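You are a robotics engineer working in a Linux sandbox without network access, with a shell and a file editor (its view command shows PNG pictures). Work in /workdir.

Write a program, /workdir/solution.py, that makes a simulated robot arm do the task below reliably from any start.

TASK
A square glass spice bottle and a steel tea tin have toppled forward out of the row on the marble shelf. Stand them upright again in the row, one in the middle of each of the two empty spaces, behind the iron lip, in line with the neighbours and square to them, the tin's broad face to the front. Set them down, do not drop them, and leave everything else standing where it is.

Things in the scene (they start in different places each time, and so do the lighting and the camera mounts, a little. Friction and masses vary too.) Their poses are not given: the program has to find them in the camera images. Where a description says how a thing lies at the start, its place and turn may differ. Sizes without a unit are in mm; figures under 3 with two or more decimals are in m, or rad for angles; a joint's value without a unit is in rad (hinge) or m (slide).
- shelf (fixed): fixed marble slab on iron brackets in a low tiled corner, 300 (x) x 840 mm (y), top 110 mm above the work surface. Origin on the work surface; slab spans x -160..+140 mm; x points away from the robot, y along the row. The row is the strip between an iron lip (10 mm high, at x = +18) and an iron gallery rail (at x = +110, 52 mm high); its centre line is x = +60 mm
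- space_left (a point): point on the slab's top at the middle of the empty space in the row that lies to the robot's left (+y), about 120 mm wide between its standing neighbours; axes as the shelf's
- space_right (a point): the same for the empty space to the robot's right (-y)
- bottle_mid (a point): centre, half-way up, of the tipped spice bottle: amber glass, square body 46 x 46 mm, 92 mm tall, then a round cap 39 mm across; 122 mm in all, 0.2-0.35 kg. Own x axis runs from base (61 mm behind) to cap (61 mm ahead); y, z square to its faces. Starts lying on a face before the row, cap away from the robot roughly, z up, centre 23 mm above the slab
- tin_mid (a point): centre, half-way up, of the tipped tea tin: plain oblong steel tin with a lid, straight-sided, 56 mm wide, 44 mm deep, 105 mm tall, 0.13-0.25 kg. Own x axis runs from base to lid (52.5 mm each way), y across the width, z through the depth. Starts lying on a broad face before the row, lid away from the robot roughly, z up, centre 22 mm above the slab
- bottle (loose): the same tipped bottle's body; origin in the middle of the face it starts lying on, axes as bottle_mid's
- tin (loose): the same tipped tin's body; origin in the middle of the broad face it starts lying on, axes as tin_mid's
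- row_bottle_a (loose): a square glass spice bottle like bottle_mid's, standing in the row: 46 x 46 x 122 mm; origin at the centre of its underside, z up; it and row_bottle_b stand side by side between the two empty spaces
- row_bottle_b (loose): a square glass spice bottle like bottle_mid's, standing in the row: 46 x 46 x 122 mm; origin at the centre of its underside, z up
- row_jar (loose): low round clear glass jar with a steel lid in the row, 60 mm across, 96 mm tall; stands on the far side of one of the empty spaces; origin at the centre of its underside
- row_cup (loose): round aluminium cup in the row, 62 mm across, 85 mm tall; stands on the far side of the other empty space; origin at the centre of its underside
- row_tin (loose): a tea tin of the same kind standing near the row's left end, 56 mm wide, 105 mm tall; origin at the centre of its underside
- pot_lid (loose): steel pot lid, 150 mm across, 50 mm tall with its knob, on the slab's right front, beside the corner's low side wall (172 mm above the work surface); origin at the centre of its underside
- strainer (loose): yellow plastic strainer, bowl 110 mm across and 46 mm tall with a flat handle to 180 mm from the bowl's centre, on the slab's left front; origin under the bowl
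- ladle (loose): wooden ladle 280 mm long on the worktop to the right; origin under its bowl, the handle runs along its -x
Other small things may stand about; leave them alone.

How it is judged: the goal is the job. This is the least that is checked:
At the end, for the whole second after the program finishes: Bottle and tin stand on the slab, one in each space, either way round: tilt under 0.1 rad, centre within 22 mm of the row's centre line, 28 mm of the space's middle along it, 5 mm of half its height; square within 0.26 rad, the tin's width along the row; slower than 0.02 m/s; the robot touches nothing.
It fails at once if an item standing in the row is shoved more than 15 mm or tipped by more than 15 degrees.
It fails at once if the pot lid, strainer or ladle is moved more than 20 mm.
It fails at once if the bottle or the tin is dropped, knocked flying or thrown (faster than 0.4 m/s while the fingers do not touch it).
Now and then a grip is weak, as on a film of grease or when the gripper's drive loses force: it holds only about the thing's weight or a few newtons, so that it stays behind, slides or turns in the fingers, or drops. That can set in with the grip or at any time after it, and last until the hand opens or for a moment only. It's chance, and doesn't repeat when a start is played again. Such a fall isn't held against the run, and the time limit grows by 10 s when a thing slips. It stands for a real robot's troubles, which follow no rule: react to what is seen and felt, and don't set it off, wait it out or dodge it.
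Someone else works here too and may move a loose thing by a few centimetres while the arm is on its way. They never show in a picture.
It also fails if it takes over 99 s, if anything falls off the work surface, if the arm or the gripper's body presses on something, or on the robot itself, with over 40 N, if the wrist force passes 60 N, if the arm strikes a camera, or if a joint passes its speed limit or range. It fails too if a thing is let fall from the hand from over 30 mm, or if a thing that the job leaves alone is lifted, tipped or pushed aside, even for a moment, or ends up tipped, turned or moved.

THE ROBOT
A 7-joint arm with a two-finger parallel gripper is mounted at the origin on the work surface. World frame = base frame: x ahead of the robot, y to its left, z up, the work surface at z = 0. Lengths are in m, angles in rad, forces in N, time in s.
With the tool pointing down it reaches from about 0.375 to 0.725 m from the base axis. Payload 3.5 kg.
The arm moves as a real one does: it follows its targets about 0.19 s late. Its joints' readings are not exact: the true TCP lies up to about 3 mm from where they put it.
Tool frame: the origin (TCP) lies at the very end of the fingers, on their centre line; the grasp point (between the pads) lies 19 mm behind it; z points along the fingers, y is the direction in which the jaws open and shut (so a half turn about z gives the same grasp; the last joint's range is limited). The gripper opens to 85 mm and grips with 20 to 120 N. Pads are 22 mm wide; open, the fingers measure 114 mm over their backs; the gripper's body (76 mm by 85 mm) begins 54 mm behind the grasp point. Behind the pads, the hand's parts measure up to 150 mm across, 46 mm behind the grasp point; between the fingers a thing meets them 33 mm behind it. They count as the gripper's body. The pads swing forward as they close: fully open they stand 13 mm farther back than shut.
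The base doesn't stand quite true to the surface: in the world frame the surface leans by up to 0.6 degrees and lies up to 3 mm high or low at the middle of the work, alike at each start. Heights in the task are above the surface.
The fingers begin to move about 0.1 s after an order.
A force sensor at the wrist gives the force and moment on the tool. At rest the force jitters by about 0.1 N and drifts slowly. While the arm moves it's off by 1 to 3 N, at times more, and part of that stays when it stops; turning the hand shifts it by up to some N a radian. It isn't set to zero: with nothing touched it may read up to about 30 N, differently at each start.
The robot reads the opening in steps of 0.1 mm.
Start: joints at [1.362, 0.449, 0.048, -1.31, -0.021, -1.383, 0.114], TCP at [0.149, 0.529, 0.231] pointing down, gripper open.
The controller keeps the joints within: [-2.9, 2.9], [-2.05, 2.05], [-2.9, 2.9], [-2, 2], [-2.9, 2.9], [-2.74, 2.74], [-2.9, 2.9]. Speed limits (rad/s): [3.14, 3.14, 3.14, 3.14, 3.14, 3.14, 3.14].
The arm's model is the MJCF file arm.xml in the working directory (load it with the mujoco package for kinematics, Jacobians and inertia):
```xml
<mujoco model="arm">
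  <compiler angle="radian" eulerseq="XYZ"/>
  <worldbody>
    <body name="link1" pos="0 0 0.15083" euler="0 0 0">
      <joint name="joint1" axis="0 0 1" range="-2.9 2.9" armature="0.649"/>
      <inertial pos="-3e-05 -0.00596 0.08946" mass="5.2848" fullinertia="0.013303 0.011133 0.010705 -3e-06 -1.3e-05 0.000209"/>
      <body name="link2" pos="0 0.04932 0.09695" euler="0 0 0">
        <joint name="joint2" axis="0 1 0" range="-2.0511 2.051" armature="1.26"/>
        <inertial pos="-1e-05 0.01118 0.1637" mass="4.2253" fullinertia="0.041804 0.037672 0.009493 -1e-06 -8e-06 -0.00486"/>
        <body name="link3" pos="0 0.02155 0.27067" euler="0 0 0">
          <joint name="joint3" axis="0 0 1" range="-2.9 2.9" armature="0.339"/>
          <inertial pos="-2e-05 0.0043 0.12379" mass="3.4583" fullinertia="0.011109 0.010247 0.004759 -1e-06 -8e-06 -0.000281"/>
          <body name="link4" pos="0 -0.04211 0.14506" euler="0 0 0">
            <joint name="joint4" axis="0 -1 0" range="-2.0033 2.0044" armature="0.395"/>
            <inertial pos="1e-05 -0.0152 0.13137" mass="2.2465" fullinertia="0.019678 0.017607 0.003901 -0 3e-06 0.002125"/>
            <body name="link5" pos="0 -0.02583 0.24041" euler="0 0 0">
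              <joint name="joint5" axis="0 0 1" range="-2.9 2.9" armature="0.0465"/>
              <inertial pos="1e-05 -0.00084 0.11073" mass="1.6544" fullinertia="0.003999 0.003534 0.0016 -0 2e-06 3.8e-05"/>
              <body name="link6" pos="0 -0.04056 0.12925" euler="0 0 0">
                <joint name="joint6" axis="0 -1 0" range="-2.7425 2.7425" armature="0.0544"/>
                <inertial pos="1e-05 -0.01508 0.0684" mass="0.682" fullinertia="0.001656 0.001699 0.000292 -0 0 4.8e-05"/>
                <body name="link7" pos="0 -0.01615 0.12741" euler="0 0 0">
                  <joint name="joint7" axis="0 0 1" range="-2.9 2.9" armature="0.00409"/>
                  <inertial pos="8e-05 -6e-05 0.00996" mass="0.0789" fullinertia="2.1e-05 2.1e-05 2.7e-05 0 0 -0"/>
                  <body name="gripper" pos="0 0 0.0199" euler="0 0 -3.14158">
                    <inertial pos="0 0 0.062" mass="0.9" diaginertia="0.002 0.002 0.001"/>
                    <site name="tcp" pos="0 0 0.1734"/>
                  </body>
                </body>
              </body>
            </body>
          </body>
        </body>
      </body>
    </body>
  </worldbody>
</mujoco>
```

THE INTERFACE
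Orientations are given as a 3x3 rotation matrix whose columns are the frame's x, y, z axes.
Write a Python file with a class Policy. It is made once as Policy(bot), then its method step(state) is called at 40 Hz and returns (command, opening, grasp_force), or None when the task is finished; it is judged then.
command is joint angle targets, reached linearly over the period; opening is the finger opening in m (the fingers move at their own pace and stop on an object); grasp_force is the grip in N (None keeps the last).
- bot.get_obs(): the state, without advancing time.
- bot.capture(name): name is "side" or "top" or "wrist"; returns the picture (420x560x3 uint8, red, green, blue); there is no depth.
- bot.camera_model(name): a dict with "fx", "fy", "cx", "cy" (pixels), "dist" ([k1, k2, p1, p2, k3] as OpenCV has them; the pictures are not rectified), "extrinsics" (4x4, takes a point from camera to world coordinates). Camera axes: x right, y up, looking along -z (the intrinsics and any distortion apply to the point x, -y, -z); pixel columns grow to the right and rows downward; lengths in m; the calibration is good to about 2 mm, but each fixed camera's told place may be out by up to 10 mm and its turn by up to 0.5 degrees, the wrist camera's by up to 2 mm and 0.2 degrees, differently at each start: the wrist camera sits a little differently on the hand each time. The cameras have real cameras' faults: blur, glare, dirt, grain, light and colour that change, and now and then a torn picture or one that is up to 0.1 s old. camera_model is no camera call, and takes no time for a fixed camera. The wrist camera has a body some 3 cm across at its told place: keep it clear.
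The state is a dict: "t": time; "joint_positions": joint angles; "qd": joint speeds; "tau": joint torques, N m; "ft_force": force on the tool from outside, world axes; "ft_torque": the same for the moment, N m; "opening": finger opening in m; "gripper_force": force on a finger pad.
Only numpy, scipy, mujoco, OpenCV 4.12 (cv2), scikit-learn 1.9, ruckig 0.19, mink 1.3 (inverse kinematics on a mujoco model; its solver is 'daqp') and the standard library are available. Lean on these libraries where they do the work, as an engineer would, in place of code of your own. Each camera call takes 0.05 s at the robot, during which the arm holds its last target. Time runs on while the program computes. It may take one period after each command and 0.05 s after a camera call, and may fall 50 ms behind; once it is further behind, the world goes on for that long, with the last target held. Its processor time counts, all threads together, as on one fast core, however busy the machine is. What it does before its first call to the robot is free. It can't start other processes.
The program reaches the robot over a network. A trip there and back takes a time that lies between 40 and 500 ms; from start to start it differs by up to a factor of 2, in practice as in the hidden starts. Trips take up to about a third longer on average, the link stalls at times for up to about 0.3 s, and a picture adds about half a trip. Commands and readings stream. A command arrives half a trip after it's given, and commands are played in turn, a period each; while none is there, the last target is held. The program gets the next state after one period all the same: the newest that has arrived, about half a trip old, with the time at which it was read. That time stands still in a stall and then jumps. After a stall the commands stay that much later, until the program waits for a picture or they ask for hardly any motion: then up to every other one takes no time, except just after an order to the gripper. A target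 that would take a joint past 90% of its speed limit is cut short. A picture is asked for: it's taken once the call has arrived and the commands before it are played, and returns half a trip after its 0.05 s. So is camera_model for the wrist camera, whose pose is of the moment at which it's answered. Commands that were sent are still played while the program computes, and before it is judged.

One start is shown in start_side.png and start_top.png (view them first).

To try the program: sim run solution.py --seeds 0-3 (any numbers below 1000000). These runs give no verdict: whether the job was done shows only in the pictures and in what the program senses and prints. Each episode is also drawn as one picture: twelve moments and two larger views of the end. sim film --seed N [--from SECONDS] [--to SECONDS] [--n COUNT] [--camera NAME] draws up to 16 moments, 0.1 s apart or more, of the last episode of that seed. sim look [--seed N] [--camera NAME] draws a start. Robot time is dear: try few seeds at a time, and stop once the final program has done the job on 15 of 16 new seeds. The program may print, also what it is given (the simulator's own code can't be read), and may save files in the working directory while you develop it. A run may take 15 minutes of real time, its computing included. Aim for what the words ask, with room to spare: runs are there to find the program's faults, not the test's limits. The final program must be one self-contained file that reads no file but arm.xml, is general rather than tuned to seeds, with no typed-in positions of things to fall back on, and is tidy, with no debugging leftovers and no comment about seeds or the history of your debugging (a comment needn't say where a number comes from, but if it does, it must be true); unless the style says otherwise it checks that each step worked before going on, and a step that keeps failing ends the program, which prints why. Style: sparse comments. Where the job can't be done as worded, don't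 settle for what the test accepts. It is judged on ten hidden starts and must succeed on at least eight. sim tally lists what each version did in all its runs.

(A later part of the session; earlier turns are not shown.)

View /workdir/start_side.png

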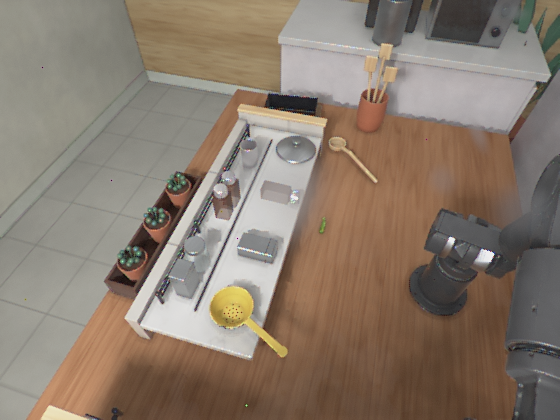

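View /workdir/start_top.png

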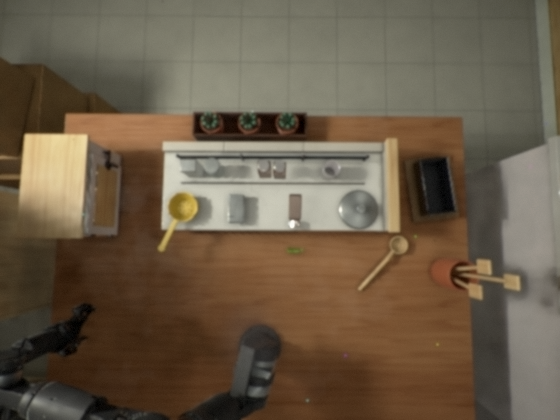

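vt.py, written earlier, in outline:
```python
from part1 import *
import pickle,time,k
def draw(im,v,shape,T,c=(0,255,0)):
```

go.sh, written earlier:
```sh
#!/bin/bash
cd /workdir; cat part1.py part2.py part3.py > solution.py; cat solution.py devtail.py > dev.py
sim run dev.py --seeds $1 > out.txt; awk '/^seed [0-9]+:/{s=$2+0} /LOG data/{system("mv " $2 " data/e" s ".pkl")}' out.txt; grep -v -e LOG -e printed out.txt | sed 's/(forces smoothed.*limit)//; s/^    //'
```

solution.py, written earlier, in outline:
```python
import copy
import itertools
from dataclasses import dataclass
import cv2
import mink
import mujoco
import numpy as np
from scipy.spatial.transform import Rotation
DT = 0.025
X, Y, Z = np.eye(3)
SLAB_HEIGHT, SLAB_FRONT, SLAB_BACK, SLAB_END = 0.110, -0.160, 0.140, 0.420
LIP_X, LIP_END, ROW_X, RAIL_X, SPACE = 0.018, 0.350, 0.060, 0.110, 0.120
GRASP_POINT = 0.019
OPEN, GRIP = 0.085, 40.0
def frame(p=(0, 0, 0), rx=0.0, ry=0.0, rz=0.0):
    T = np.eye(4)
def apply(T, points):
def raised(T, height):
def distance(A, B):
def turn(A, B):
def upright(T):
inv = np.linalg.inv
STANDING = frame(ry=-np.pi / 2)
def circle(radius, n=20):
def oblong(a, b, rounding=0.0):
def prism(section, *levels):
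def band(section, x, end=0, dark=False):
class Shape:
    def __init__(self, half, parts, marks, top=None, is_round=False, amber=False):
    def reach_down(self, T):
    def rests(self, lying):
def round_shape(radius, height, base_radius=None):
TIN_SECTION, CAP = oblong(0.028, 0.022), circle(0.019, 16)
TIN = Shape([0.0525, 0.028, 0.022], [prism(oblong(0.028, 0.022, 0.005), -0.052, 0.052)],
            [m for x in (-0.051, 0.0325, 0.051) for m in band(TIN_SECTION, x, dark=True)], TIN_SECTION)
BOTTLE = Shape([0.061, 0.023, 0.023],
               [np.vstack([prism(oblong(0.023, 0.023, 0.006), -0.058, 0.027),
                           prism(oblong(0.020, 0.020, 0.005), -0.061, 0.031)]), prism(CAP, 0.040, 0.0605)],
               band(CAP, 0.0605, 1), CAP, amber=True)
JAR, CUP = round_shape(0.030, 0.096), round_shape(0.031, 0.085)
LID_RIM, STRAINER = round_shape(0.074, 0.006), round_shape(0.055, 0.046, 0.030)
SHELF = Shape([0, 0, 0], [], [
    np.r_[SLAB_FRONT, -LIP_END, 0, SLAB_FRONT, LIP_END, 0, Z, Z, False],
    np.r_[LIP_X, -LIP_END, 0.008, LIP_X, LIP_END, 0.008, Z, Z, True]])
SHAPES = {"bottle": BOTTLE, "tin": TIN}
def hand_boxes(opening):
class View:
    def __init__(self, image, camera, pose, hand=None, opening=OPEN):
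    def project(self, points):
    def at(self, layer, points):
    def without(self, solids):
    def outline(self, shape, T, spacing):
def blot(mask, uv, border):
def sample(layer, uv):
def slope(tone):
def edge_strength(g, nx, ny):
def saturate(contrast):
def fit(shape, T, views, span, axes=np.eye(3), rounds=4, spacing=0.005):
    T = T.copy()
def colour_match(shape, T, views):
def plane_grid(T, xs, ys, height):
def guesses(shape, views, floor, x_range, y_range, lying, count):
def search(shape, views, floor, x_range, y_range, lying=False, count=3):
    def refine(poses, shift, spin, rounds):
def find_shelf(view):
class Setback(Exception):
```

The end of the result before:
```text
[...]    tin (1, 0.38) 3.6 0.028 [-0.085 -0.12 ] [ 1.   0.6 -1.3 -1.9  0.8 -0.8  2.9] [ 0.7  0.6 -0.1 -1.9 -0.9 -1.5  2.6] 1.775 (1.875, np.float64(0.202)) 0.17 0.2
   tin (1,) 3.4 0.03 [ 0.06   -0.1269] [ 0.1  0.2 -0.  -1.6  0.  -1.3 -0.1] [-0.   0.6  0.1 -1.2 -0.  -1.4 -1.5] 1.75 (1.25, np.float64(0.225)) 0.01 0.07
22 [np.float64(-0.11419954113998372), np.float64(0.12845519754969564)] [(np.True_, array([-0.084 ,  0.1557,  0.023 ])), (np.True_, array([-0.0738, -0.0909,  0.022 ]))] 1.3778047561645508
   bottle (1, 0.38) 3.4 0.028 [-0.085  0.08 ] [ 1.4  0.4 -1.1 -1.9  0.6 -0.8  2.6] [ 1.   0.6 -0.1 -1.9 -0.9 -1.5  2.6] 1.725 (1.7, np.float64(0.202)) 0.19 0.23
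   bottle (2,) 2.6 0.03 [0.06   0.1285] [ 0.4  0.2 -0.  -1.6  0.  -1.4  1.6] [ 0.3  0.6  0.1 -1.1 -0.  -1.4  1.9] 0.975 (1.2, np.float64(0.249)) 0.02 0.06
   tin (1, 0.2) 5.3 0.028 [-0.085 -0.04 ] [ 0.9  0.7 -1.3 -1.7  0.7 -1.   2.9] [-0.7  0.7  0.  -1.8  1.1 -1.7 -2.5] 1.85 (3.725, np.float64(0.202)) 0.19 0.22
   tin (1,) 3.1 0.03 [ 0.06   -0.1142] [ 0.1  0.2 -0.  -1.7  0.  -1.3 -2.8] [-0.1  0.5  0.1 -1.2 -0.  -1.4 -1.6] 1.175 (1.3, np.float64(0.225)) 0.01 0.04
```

```bash
cd /workdir; cat > show.py <<'E'
import sys,pickle
from solution import *
import solution
from vt import draw,pic
def load(s):
    L=dict(views=[],ticks=[],fits=[])
    with open(f'data/e{s}.pkl','rb') as f:
        while True:
            try: d=pickle.load(f)
            except EOFError: return L
            for k in L: L[k]+=d[k]
if __name__=='__main__':
    L=load(sys.argv[1]); t0,t1=(map(float,sys.argv[2:4])) if len(sys.argv)>2 else (0,999); ims=[]
    for i,(a,t) in enumerate(L['views']):
        if i==0 or not t0<=t<=t1: continue
        v=View(*a); im=pic(v)
        for n,vs,T in L['fits']:
            if i in vs: draw(im,v,getattr(solution,n.upper()),T)
        cv2.putText(im,f'{i} {t:.1f}',(5,25),0,.8,(0,0,255),2); ims.append(cv2.resize(im,None,fx=.75,fy=.75,interpolation=cv2.INTER_AREA))
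    while len(ims)%4: ims.append(ims[0]*0)
    cv2.imwrite('z.png',np.vstack([np.hstack(ims[i:i+4]) for i in range(0,len(ims),4)]))
E
./go.sh 9,14
```

```text
seed 9: ran (34.11 s, 3.3 s of it while the program computed)
  peaks : {'wrist_N': 7.92, 'joint_speed': 0.74}
4.0   search bottle [0.77, 0.66, 0.43] [-84.8, 126.7, 23.0] ax [-0.94, -0.35, 0.0]
4.0   search tin [0.58, 0.49, 0.48] [-96.8, -119.0, 22.0] ax [-0.95, 0.32, 0.0]
shelf [619.1, -21.4, 110.0] spaces [-120.6, 114.0] [[60.6, -32.8], [62.3, 27.4], [66.1, -215.4], [59.3, 207.6]]
4.0 HANDLE tin (0, 0.38) cost 1.9 open 0.028 goal [-85.0, -120.0]
7.0   confirm tin 0.45 [-96.9, -120.3, 22.0] ax [-0.95, 0.32, 0.0] d [0.0, -1.3] 0.002
7.0   search tin [0.51, 0.51, 0.5] [-105.0, -120.7, 28.0] ax [-0.95, 0.31, 0.0]
7.0   confirm tin 0.45 [-96.9, -120.3, 22.0] ax [-0.95, 0.32, 0.0] d [0.0, -1.3] 0.002
12.3 s: the fingers missed the tin.
15.4   search bottle [0.8, 0.79, 0.79] [-85.7, 128.4, 23.0] ax [-0.93, -0.36, 0.0]
15.4   search tin [0.54, 0.47, 0.46] [-97.4, -123.3, 22.0] ax [-0.95, 0.31, 0.0]
15.4 HANDLE tin (0, 0.38) cost 1.8 open 0.028 goal [-85.0, -120.0]
18.0   confirm tin 0.48 [-101.1, -123.9, 22.0] ax [-0.95, 0.3, 0.0] d [-3.7, -0.8] 0.017
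18.0   search tin [0.51, 0.5, 0.48] [-105.6, -125.5, 28.0] ax [0.96, -0.29, 0.0]
18.0   confirm tin 0.48 [-101.1, -123.9, 22.0] ax [-0.95, 0.3, 0.0] d [-3.7, -0.8] 0.017
20.7   confirm tin 0.45 [-102.4, -120.1, 28.0] ax [0.96, -0.29, 0.0] d [3.0, 5.4] 0.0
20.7   search tin [0.58, 0.55, 0.55] [-89.6, -122.4, 52.5] ax [0.0, 0.0, 1.0]
20.7   confirm tin 0.45 [-102.4, -120.1, 28.0] ax [0.96, -0.29, 0.0] d [3.0, 5.4] 0.0
20.7 s: there is no clear path.
25.2   search bottle [0.8, 0.79, 0.79] [-85.2, 128.4, 23.0] ax [-0.93, -0.37, 0.0]
25.2   search tin [0.52, 0.47, 0.47] [-97.4, -123.0, 22.0] ax [-0.95, 0.32, 0.0]
25.2 HANDLE tin (0, 0.38) cost 1.8 open 0.028 goal [-85.0, -120.0]
27.9   confirm tin 0.47 [-101.0, -123.9, 22.0] ax [-0.95, 0.3, 0.0] d [-3.6, -1.0] 0.02
27.9   search tin [0.5, 0.5, 0.49] [-105.8, -125.1, 28.0] ax [-0.96, 0.29, 0.0]
27.9   confirm tin 0.47 [-101.0, -123.9, 22.0] ax [-0.95, 0.3, 0.0] d [-3.6, -1.0] 0.02
29.1   confirm tin 0.51 [-105.7, -125.1, 28.0] ax [-0.96, 0.29, 0.0] d [0.2, 0.0] 0.001
29.1   search tin [0.58, 0.51, 0.51] [-99.2, -127.6, 52.5] ax [0.0, 0.0, 1.0]
29.1   confirm tin 0.51 [-105.7, -125.1, 28.0] ax [-0.96, 0.29, 0.0] d [0.2, 0.0] 0.001
31.0   confirm tin 0.33 [-88.7, -130.2, 52.5] ax [0.0, 0.0, 1.0] d [10.6, -2.3] 0.052
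31.0   search tin [0.53, 0.5, 0.49] [-72.6, -136.1, 52.5] ax [0.0, 0.0, 1.0]
31.0   confirm tin 0.33 [-88.7, -130.2, 52.5] ax [0.0, 0.0, 1.0] d [10.6, -2.3] 0.052
32.3   confirm tin 0.49 [-67.4, -137.0, 52.5] ax [0.0, 0.0, 1.0] d [5.1, -0.8] 0.004
32.3   search tin [0.53, 0.47, 0.47] [-94.1, -124.5, 22.0] ax [-0.96, 0.29, 0.0]
32.3   confirm tin 0.49 [-67.4, -137.0, 52.5] ax [0.0, 0.0, 1.0] d [5.1, -0.8] 0.004
Traceback (most recent call last):
  File "/workdir/dev.py", line 1105, in step
    try: r=super().step(st)
           ~~~~~~~~~~~~^^^^
  File "/workdir/dev.py", line 788, in step
    next(self.script)
    ~~~~^^^^^^^^^^^^^
  File "/workdir/dev.py", line 804, in run
    yield from self.handle(*self.choose())
  File "/workdir/dev.py", line 1117, in handle
    print(_t(),'HANDLE',name,m.style,'cost',round(m.cost,1),'open',round(m.opening-m.width,3),'goal',_r(s.scene.local(m.goal)[:2])); return (yield from super().handle(name,m))
                                                                                                                                             ^^^^^^^^^^^^^^^^^^^^^^^^^^^^^^^^^
  File "/workdir/dev.py", line 992, in handle
    move = yield from self.pick(name, move)
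           ^^^^^^^^^^^^^^^^^^^^^^^^^^^^^^^^
  File "/workdir/dev.py", line 1019, in pick
    move = self.planner.plan(name, self.q, move.style)
  File "/workdir/dev.py", line 680, in plan
    best = min(moves(name, q, style), key=lambda m: m.cost, default=None)
  File "/workdir/dev.py", line 714, in righting
    for flip, tilt in [style] if style else itertools.product((0, 1), (0.0, 0.2, 0.38)):
        ^^^^^^^^^^
ValueError: not enough values to unpack (expected 2, got 1)
seed 14: ran (29.37 s, 2.02 s of it while the program computed)
  peaks : {'wrist_N': 9.29, 'joint_speed': 0.65}
3.6   search bottle [0.78, 0.66, 0.3] [-84.0, 95.8, 23.0] ax [-0.98, -0.21, 0.0]
3.6   search tin [0.54, 0.53, 0.48] [-72.9, -159.3, 22.0] ax [-0.95, 0.3, 0.0]
shelf [530.7, 90.6, 110.0] spaces [-124.1, 107.7] [[60.5, -35.4], [60.9, 19.4], [58.4, -219.9], [66.9, 203.0]]
3.6 HANDLE bottle (1, 0.2) cost 2.8 open 0.028 goal [-85.0, 120.0]
7.3   confirm bottle 0.65 [-85.3, 97.2, 23.0] ax [-0.98, -0.2, 0.0] d [-1.4, 1.3] 0.008
10.3   grip 0.56 0.61 [-0.4, 0.5, 8.1] 0.0  45.4 42
12.9   grip 0.64 0.64 [1.5, 1.5, 1.8] 0.028  45.4 42
15.8   touch True base z 105.4
17.0 HANDLE bottle (2,) cost 2.7 open 0.03 goal [60.0, 107.7]
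18.9   confirm bottle 0.29 [-84.2, 129.9, 61.0] ax [0.0, 0.0, 1.0] d [0.4, 9.9] 0.018
18.9   search bottle [0.29, 0.24, 0.21] [-84.1, 129.6, 61.0] ax [0.0, -0.0, 1.0]
18.9   confirm bottle 0.29 [-84.2, 129.9, 61.0] ax [0.0, 0.0, 1.0] d [0.4, 9.9] 0.018
18.9   confirm bottle 0.28 [-84.6, 130.6, 61.0] ax [0.0, 0.0, 1.0] d [-0.0, 10.6] 0.022
18.9   search bottle [0.3, 0.25, 0.21] [-84.2, 130.5, 61.0] ax [0.0, -0.0, 1.0]
18.9   confirm bottle 0.28 [-84.6, 130.6, 61.0] ax [0.0, 0.0, 1.0] d [-0.0, 10.6] 0.022
18.9 s: the bottle is not where it should be.
22.8   search bottle [0.33, 0.32, 0.26] [-85.9, 126.9, 61.0] ax [0.0, -0.0, 1.0]
22.8 s: the bottle was not found.
25.2   search bottle [0.35, 0.33, 0.27] [-85.0, 125.3, 61.0] ax [0.0, -0.0, 1.0]
25.2 s: the bottle was not found.
27.6   search bottle [0.38, 0.35, 0.29] [-86.0, 126.7, 61.0] ax [0.0, -0.0, 1.0]
Giving up: the bottle was not found.
seed 9 drawn, picture: /workdir/pics/film_8_9.png
seed 14 drawn, picture: /workdir/pics/film_8_14.png
2 run
```

```bash
cd /workdir; python show.py 14 0 23; mv z.png z1.png; python show.py 9 0 16; python -c "
import cv2,numpy as np
cv2.imwrite('z.png',np.vstack([cv2.imread('z1.png'),cv2.imread('z.png')[:315]]))"
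```

View /workdir/z.png

View /workdir/pics/film_8_14.png

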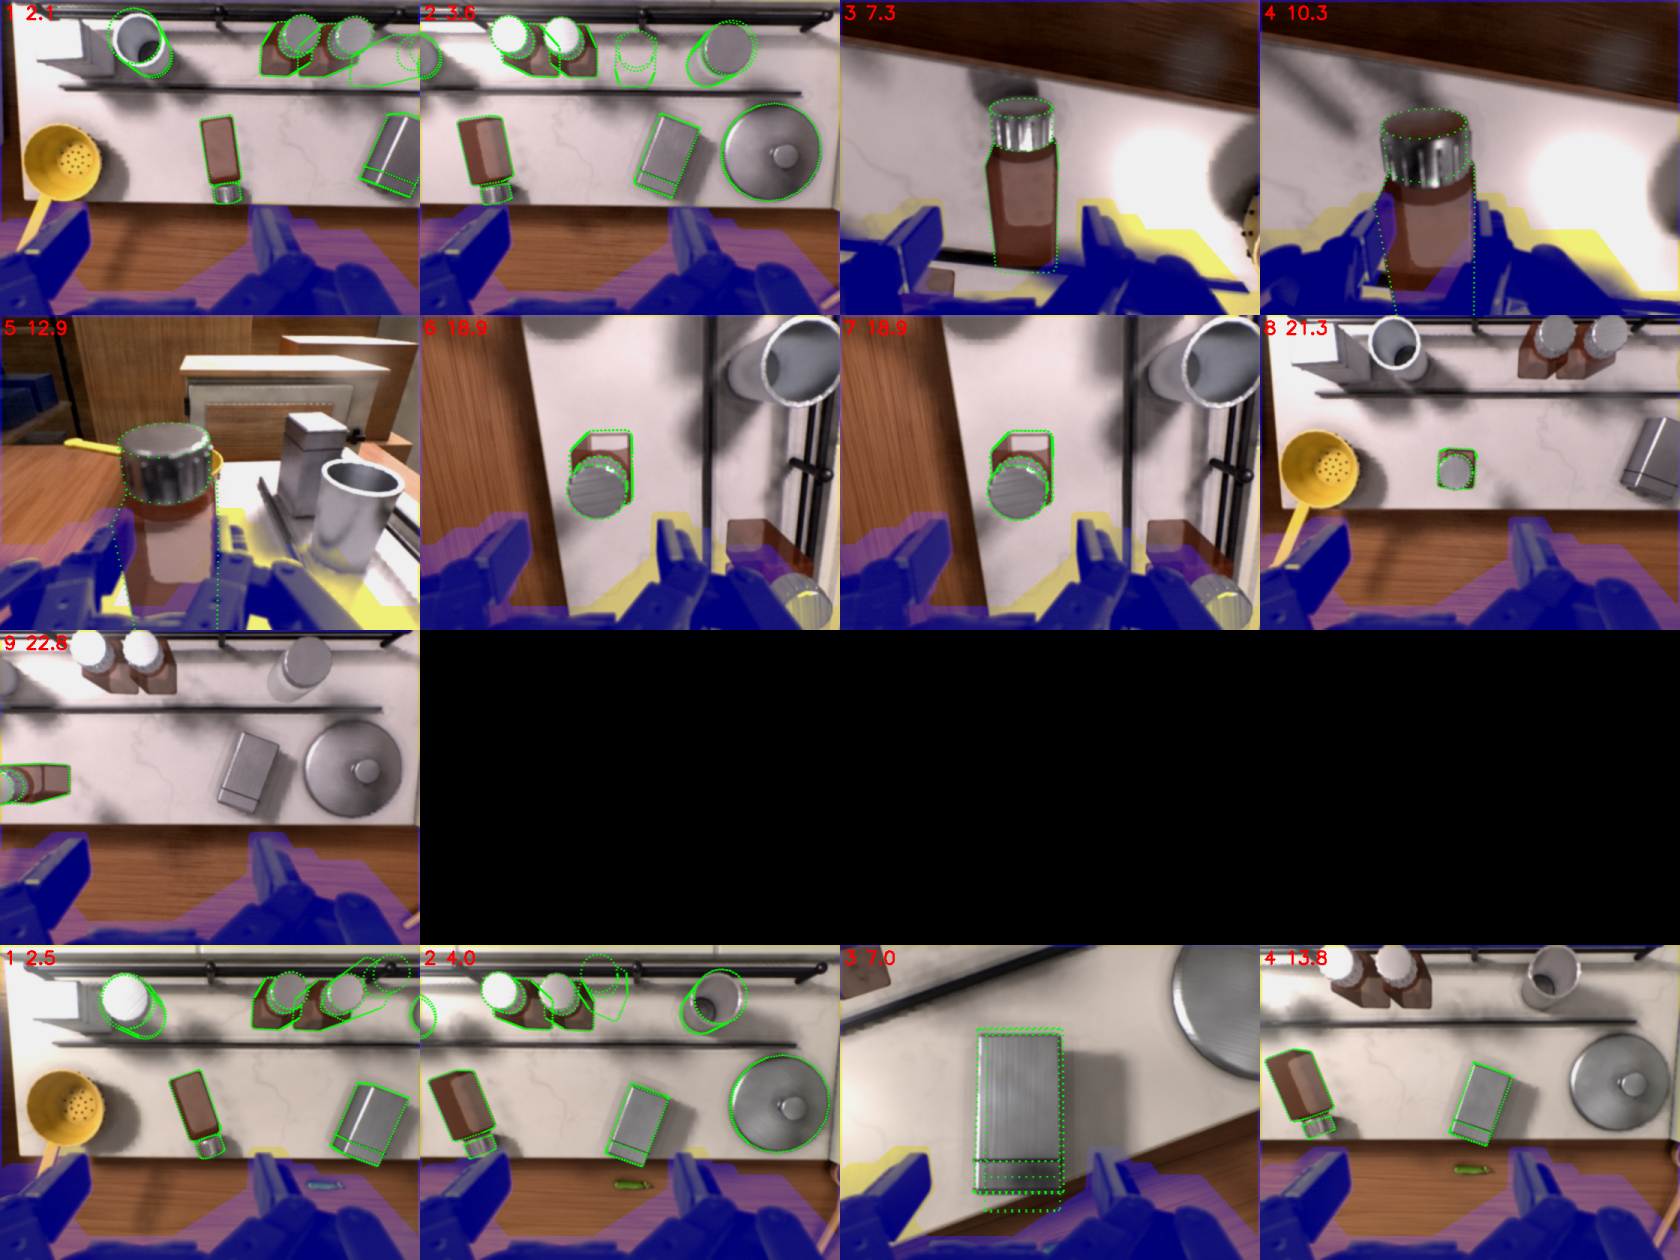

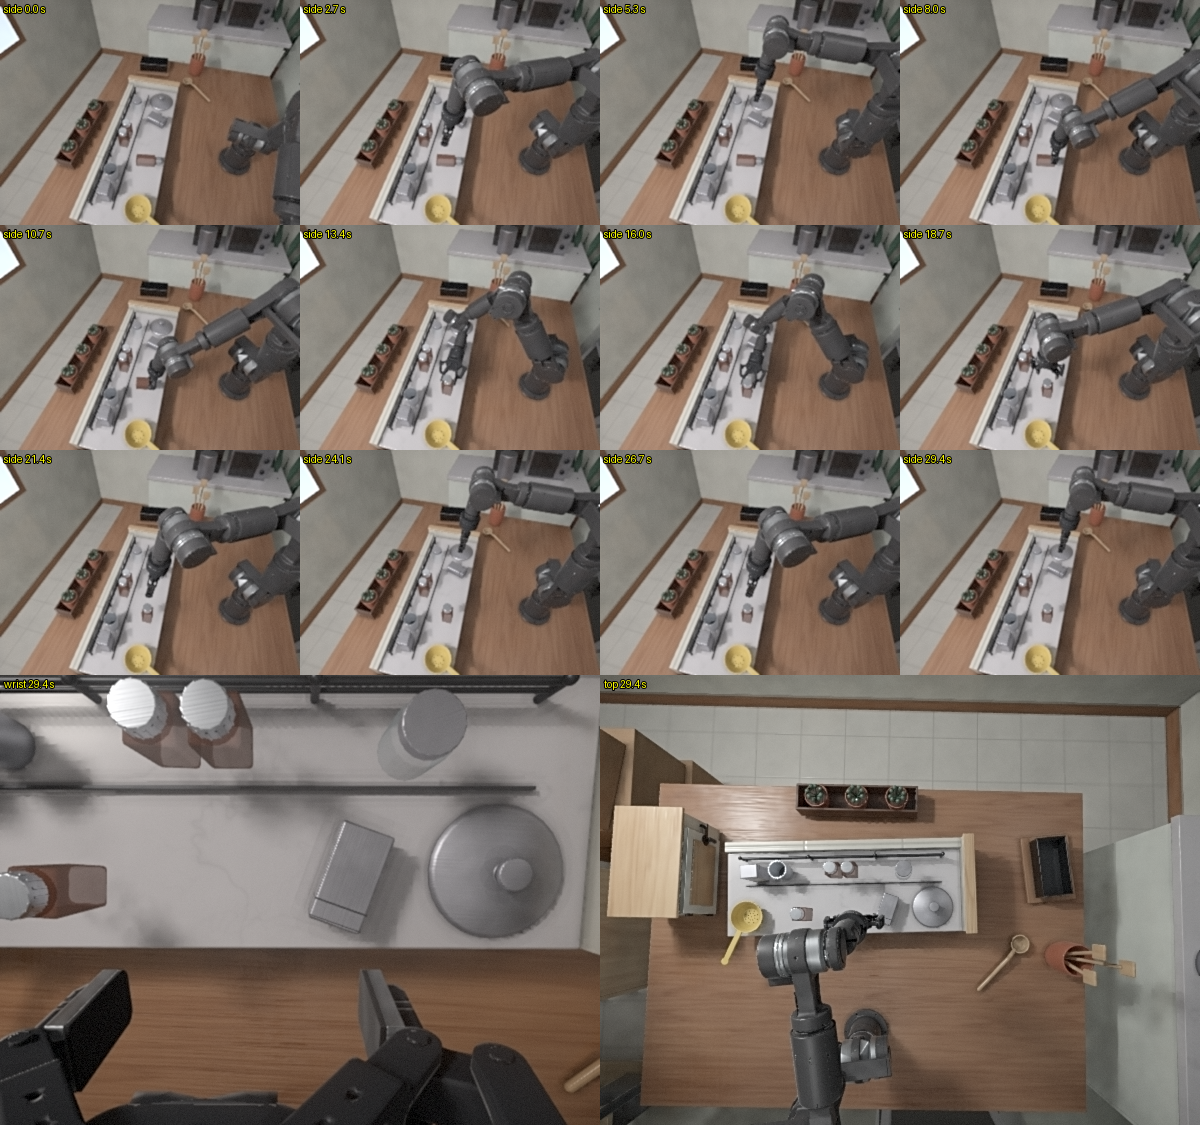

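```bash
cd /workdir; cp data/e9.pkl data/e1009.pkl; cp data/e14.pkl data/e1014.pkl; cat > t1.py <<'E'
from show import *
for s in (9,14):
    L=load(s); V=[View(*a) for a,t in L['views']]; seen=set()
    for n,vs,T in L['fits']:
        if n not in ('tin','bottle') or vs[0]>7: continue
        sh=getattr(solution,n.upper())
        print(s,n,vs,(T[:3,3]*1000).round(),[round(float(fit(sh,raised(T,d),[V[i] for i in vs],[.006,.006,0,0,0,.06])[0]),2) for d in np.arange(-.012,.005,.002)])
L=load(14); arm=Arm()
for q,o,st in L['ticks'][::3]:
    if 13.3<st['t']<16.6: print(round(st['t'],2),round(arm.pose(q)[2,3]*1000,1),((arm.pose(st['joint_positions'])-arm.pose(q))[:3,3]*1000).round(1),st['ft_force'].round(1),round(st['opening']*1000))
E
python t1.py
```

```text
9 bottle [1, 2] [681. -53. 171.] [0.69, 0.71, 0.73, 0.76, 0.77, 0.75, 0.74, 0.73, 0.72]
9 bottle [1, 2] [701. -96. 171.] [0.36, 0.35, 0.35, 0.35, 0.35, 0.34, 0.34, 0.34, 0.34]
9 bottle [1, 2] [681.   7. 171.] [0.67, 0.69, 0.72, 0.73, 0.75, 0.74, 0.74, 0.69, 0.67]
9 bottle [1, 2] [681.   7. 171.] [0.67, 0.69, 0.72, 0.73, 0.75, 0.74, 0.74, 0.69, 0.67]
9 bottle [1, 2] [531. 103. 133.] [0.75, 0.77, 0.8, 0.81, 0.81, 0.8, 0.79, 0.74, 0.68]
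9 tin [1, 2] [ 525. -143.  132.] [0.64, 0.66, 0.65, 0.66, 0.65, 0.63, 0.62, 0.58, 0.53]
9 tin [3] [ 525. -144.  132.] [0.72, 0.8, 0.73, 0.62, 0.63, 0.54, 0.48, 0.42, 0.39]
9 tin [3] [ 517. -145.  138.] [0.49, 0.51, 0.48, 0.49, 0.53, 0.53, 0.54, 0.52, 0.54]
9 tin [3] [ 525. -144.  132.] [0.72, 0.8, 0.73, 0.62, 0.63, 0.54, 0.48, 0.42, 0.39]
9 bottle [4, 5] [530. 105. 133.] [0.68, 0.7, 0.76, 0.79, 0.8, 0.81, 0.8, 0.77, 0.72]
9 tin [4, 5] [ 525. -147.  132.] [0.6, 0.62, 0.64, 0.64, 0.6, 0.61, 0.57, 0.54, 0.53]
9 tin [6] [ 521. -148.  132.] [0.74, 0.78, 0.72, 0.62, 0.63, 0.55, 0.47, 0.42, 0.42]
9 tin [6] [ 517. -150.  138.] [0.48, 0.5, 0.49, 0.49, 0.51, 0.53, 0.52, 0.52, 0.52]
9 tin [6] [ 521. -148.  132.] [0.74, 0.78, 0.72, 0.62, 0.63, 0.55, 0.47, 0.42, 0.42]
9 tin [7] [ 520. -144.  138.] [0.52, 0.5, 0.45, 0.43, 0.48, 0.49, 0.47, 0.47, 0.44]
9 tin [7] [ 533. -146.  162.] [0.55, 0.56, 0.61, 0.62, 0.63, 0.61, 0.6, 0.57, 0.46]
9 tin [7] [ 520. -144.  138.] [0.52, 0.5, 0.45, 0.43, 0.48, 0.49, 0.47, 0.47, 0.44]
14 bottle [1, 2] [593.  58. 171.] [0.61, 0.63, 0.67, 0.7, 0.74, 0.74, 0.73, 0.72, 0.71]
14 bottle [1, 2] [584. -21. 171.] [0.26, 0.24, 0.23, 0.22, 0.22, 0.23, 0.23, 0.24, 0.23]
14 bottle [1, 2] [591. 112. 171.] [0.59, 0.61, 0.66, 0.69, 0.72, 0.73, 0.74, 0.71, 0.66]
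14 bottle [1, 2] [591. 112. 171.] [0.59, 0.61, 0.66, 0.69, 0.72, 0.73, 0.74, 0.71, 0.66]
14 bottle [1, 2] [443. 183. 133.] [0.72, 0.75, 0.78, 0.81, 0.82, 0.83, 0.83, 0.81, 0.77]
14 tin [1, 2] [464. -71. 132.] [0.53, 0.56, 0.57, 0.57, 0.57, 0.56, 0.55, 0.54, 0.53]
14 bottle [3] [442. 184. 133.] [0.65, 0.7, 0.7, 0.71, 0.73, 0.72, 0.69, 0.65, 0.57]
14 bottle [4] [443. 185. 148.] [0.56, 0.54, 0.55, 0.54, 0.57, 0.6, 0.61, 0.59, 0.57]
14 bottle [5] [443. 209. 196.] [0.33, 0.32, 0.41, 0.41, 0.5, 0.56, 0.6, 0.6, 0.53]
14 bottle [6] [441. 217. 171.] [0.69, 0.71, 0.73, 0.74, 0.74, 0.72, 0.69, 0.65, 0.61]
14 bottle [6] [442. 217. 171.] [0.72, 0.73, 0.72, 0.76, 0.75, 0.71, 0.71, 0.67, 0.61]
14 bottle [6] [441. 217. 171.] [0.69, 0.71, 0.73, 0.74, 0.74, 0.72, 0.69, 0.65, 0.61]
14 bottle [7] [441. 218. 171.] [0.72, 0.72, 0.73, 0.75, 0.75, 0.73, 0.7, 0.68, 0.61]
14 bottle [7] [441. 218. 171.] [0.72, 0.72, 0.74, 0.75, 0.74, 0.74, 0.72, 0.69, 0.64]
14 bottle [7] [441. 218. 171.] [0.72, 0.72, 0.73, 0.75, 0.75, 0.73, 0.7, 0.68, 0.61]
13.33 196.4 [-0.1 -0.1  5.6] [ 3.7  4.3 -3.7] 45
13.41 192.6 [-0.1 -0.   9.3] [ 3.4  4.5 -3.6] 45
13.49 188.9 [-0.1 -0.  12.7] [ 3.6  4.3 -3.2] 45
13.57 185.7 [-0.2  0.  14.7] [ 3.7  3.9 -3.5] 45
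13.63 184.2 [-0.3  0.1 14.2] [ 3.5  4.1 -2.7] 45
13.72 184.0 [-0.2  0.  10.7] [ 4.3  3.2 -3.4] 45
13.78 184.0 [-0.1  0.   7.6] [ 3.9  4.2 -3.6] 45
13.86 184.0 [-0.1  0.   4.4] [ 3.7  3.3 -3.6] 45
13.93 183.8 [-0.1 -0.   2.4] [ 3.8  4.1 -3.6] 45
14.0 183.3 [-0.1 -0.   1.8] [ 4.1  4.  -3.5] 45
14.08 182.8 [-0.1 -0.   1.7] [ 4.1  4.2 -3.6] 45
14.16 182.3 [-0.  0.  2.] [ 4.1  3.9 -3.4] 45
14.24 181.7 [0.  0.  2.3] [ 4.   4.3 -3.6] 45
14.31 181.2 [0.  0.  2.5] [ 4.2  4.1 -3.5] 45
14.39 180.7 [0.  0.  2.5] [ 4.1  4.3 -3.6] 45
14.46 180.2 [0.  0.  2.6] [ 3.9  4.1 -3.6] 45
14.53 179.6 [0.  0.  2.6] [ 3.5  4.  -3.9] 45
14.62 179.1 [0.  0.  2.5] [ 4.   4.2 -3.9] 45
14.68 178.6 [0.  0.  2.6] [ 4.   4.1 -3.4] 45
14.76 178.1 [0.  0.  2.5] [ 3.8  3.8 -3.4] 45
14.83 177.5 [0.  0.  2.5] [ 3.9  4.1 -3.6] 45
14.92 177.0 [0.  0.  2.5] [ 3.8  4.2 -3.3] 45
14.99 176.5 [0.  0.  2.5] [ 3.8  3.9 -3.1] 45
15.07 176.0 [0.  0.  2.5] [ 4.   3.8 -3.4] 45
15.13 175.4 [0.  0.  2.5] [ 4.   3.9 -3.5] 45
15.22 174.9 [-0.   0.   2.5] [ 3.5  3.9 -3. ] 45
15.28 174.4 [-0.   0.   2.5] [ 3.8  3.9 -3.1] 45
15.36 173.9 [-0.   0.   2.5] [ 3.9  4.  -3.5] 45
15.43 173.3 [-0.   0.   2.5] [ 3.8  3.9 -3.3] 45
15.51 172.8 [-0.   0.   2.5] [ 4.   4.1 -3.3] 45
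15.58 172.3 [-0.1  0.   2.5] [ 4.   4.  -3.5] 45
15.65 171.8 [-0.1  0.   2.6] [ 3.8  4.2 -3.4] 45
15.73 171.2 [-0.1  0.   2.5] [ 3.6  4.  -3.4] 45
15.81 173.4 [-0.1  0.2  0. ] [ 3.6  3.9 -0.4] 45
15.88 173.4 [-0.2  0.8  0. ] [3.7 3.7 0.1] 45
15.96 173.4 [-0.4  1.8 -0. ] [3.4 3.2 4.1] 45
16.04 173.4 [-0.4  1.7 -0. ] [2.4 4.7 5.6] 45
16.12 173.4 [-0.2  1.8 -0.6] [ 2.9  3.9 -1.8] 49
16.18 173.4 [-0.2  1.7 -0.6] [ 3.5  4.1 -1.2] 54
16.27 173.4 [-0.1  1.1 -0.8] [ 3.8  3.9 -1.4] 61
16.32 173.4 [-0.1  0.8 -0.9] [ 3.9  4.1 -1.6] 66
16.41 174.0 [-0.1  1.  -1.4] [ 3.8  3.8 -1.3] 72
16.49 177.5 [ 0.   3.6 -4.7] [ 3.6  3.9 -1.4] 74
16.56 183.9 [  0.2   8.7 -11. ] [ 3.9  3.9 -1.5] 74
```

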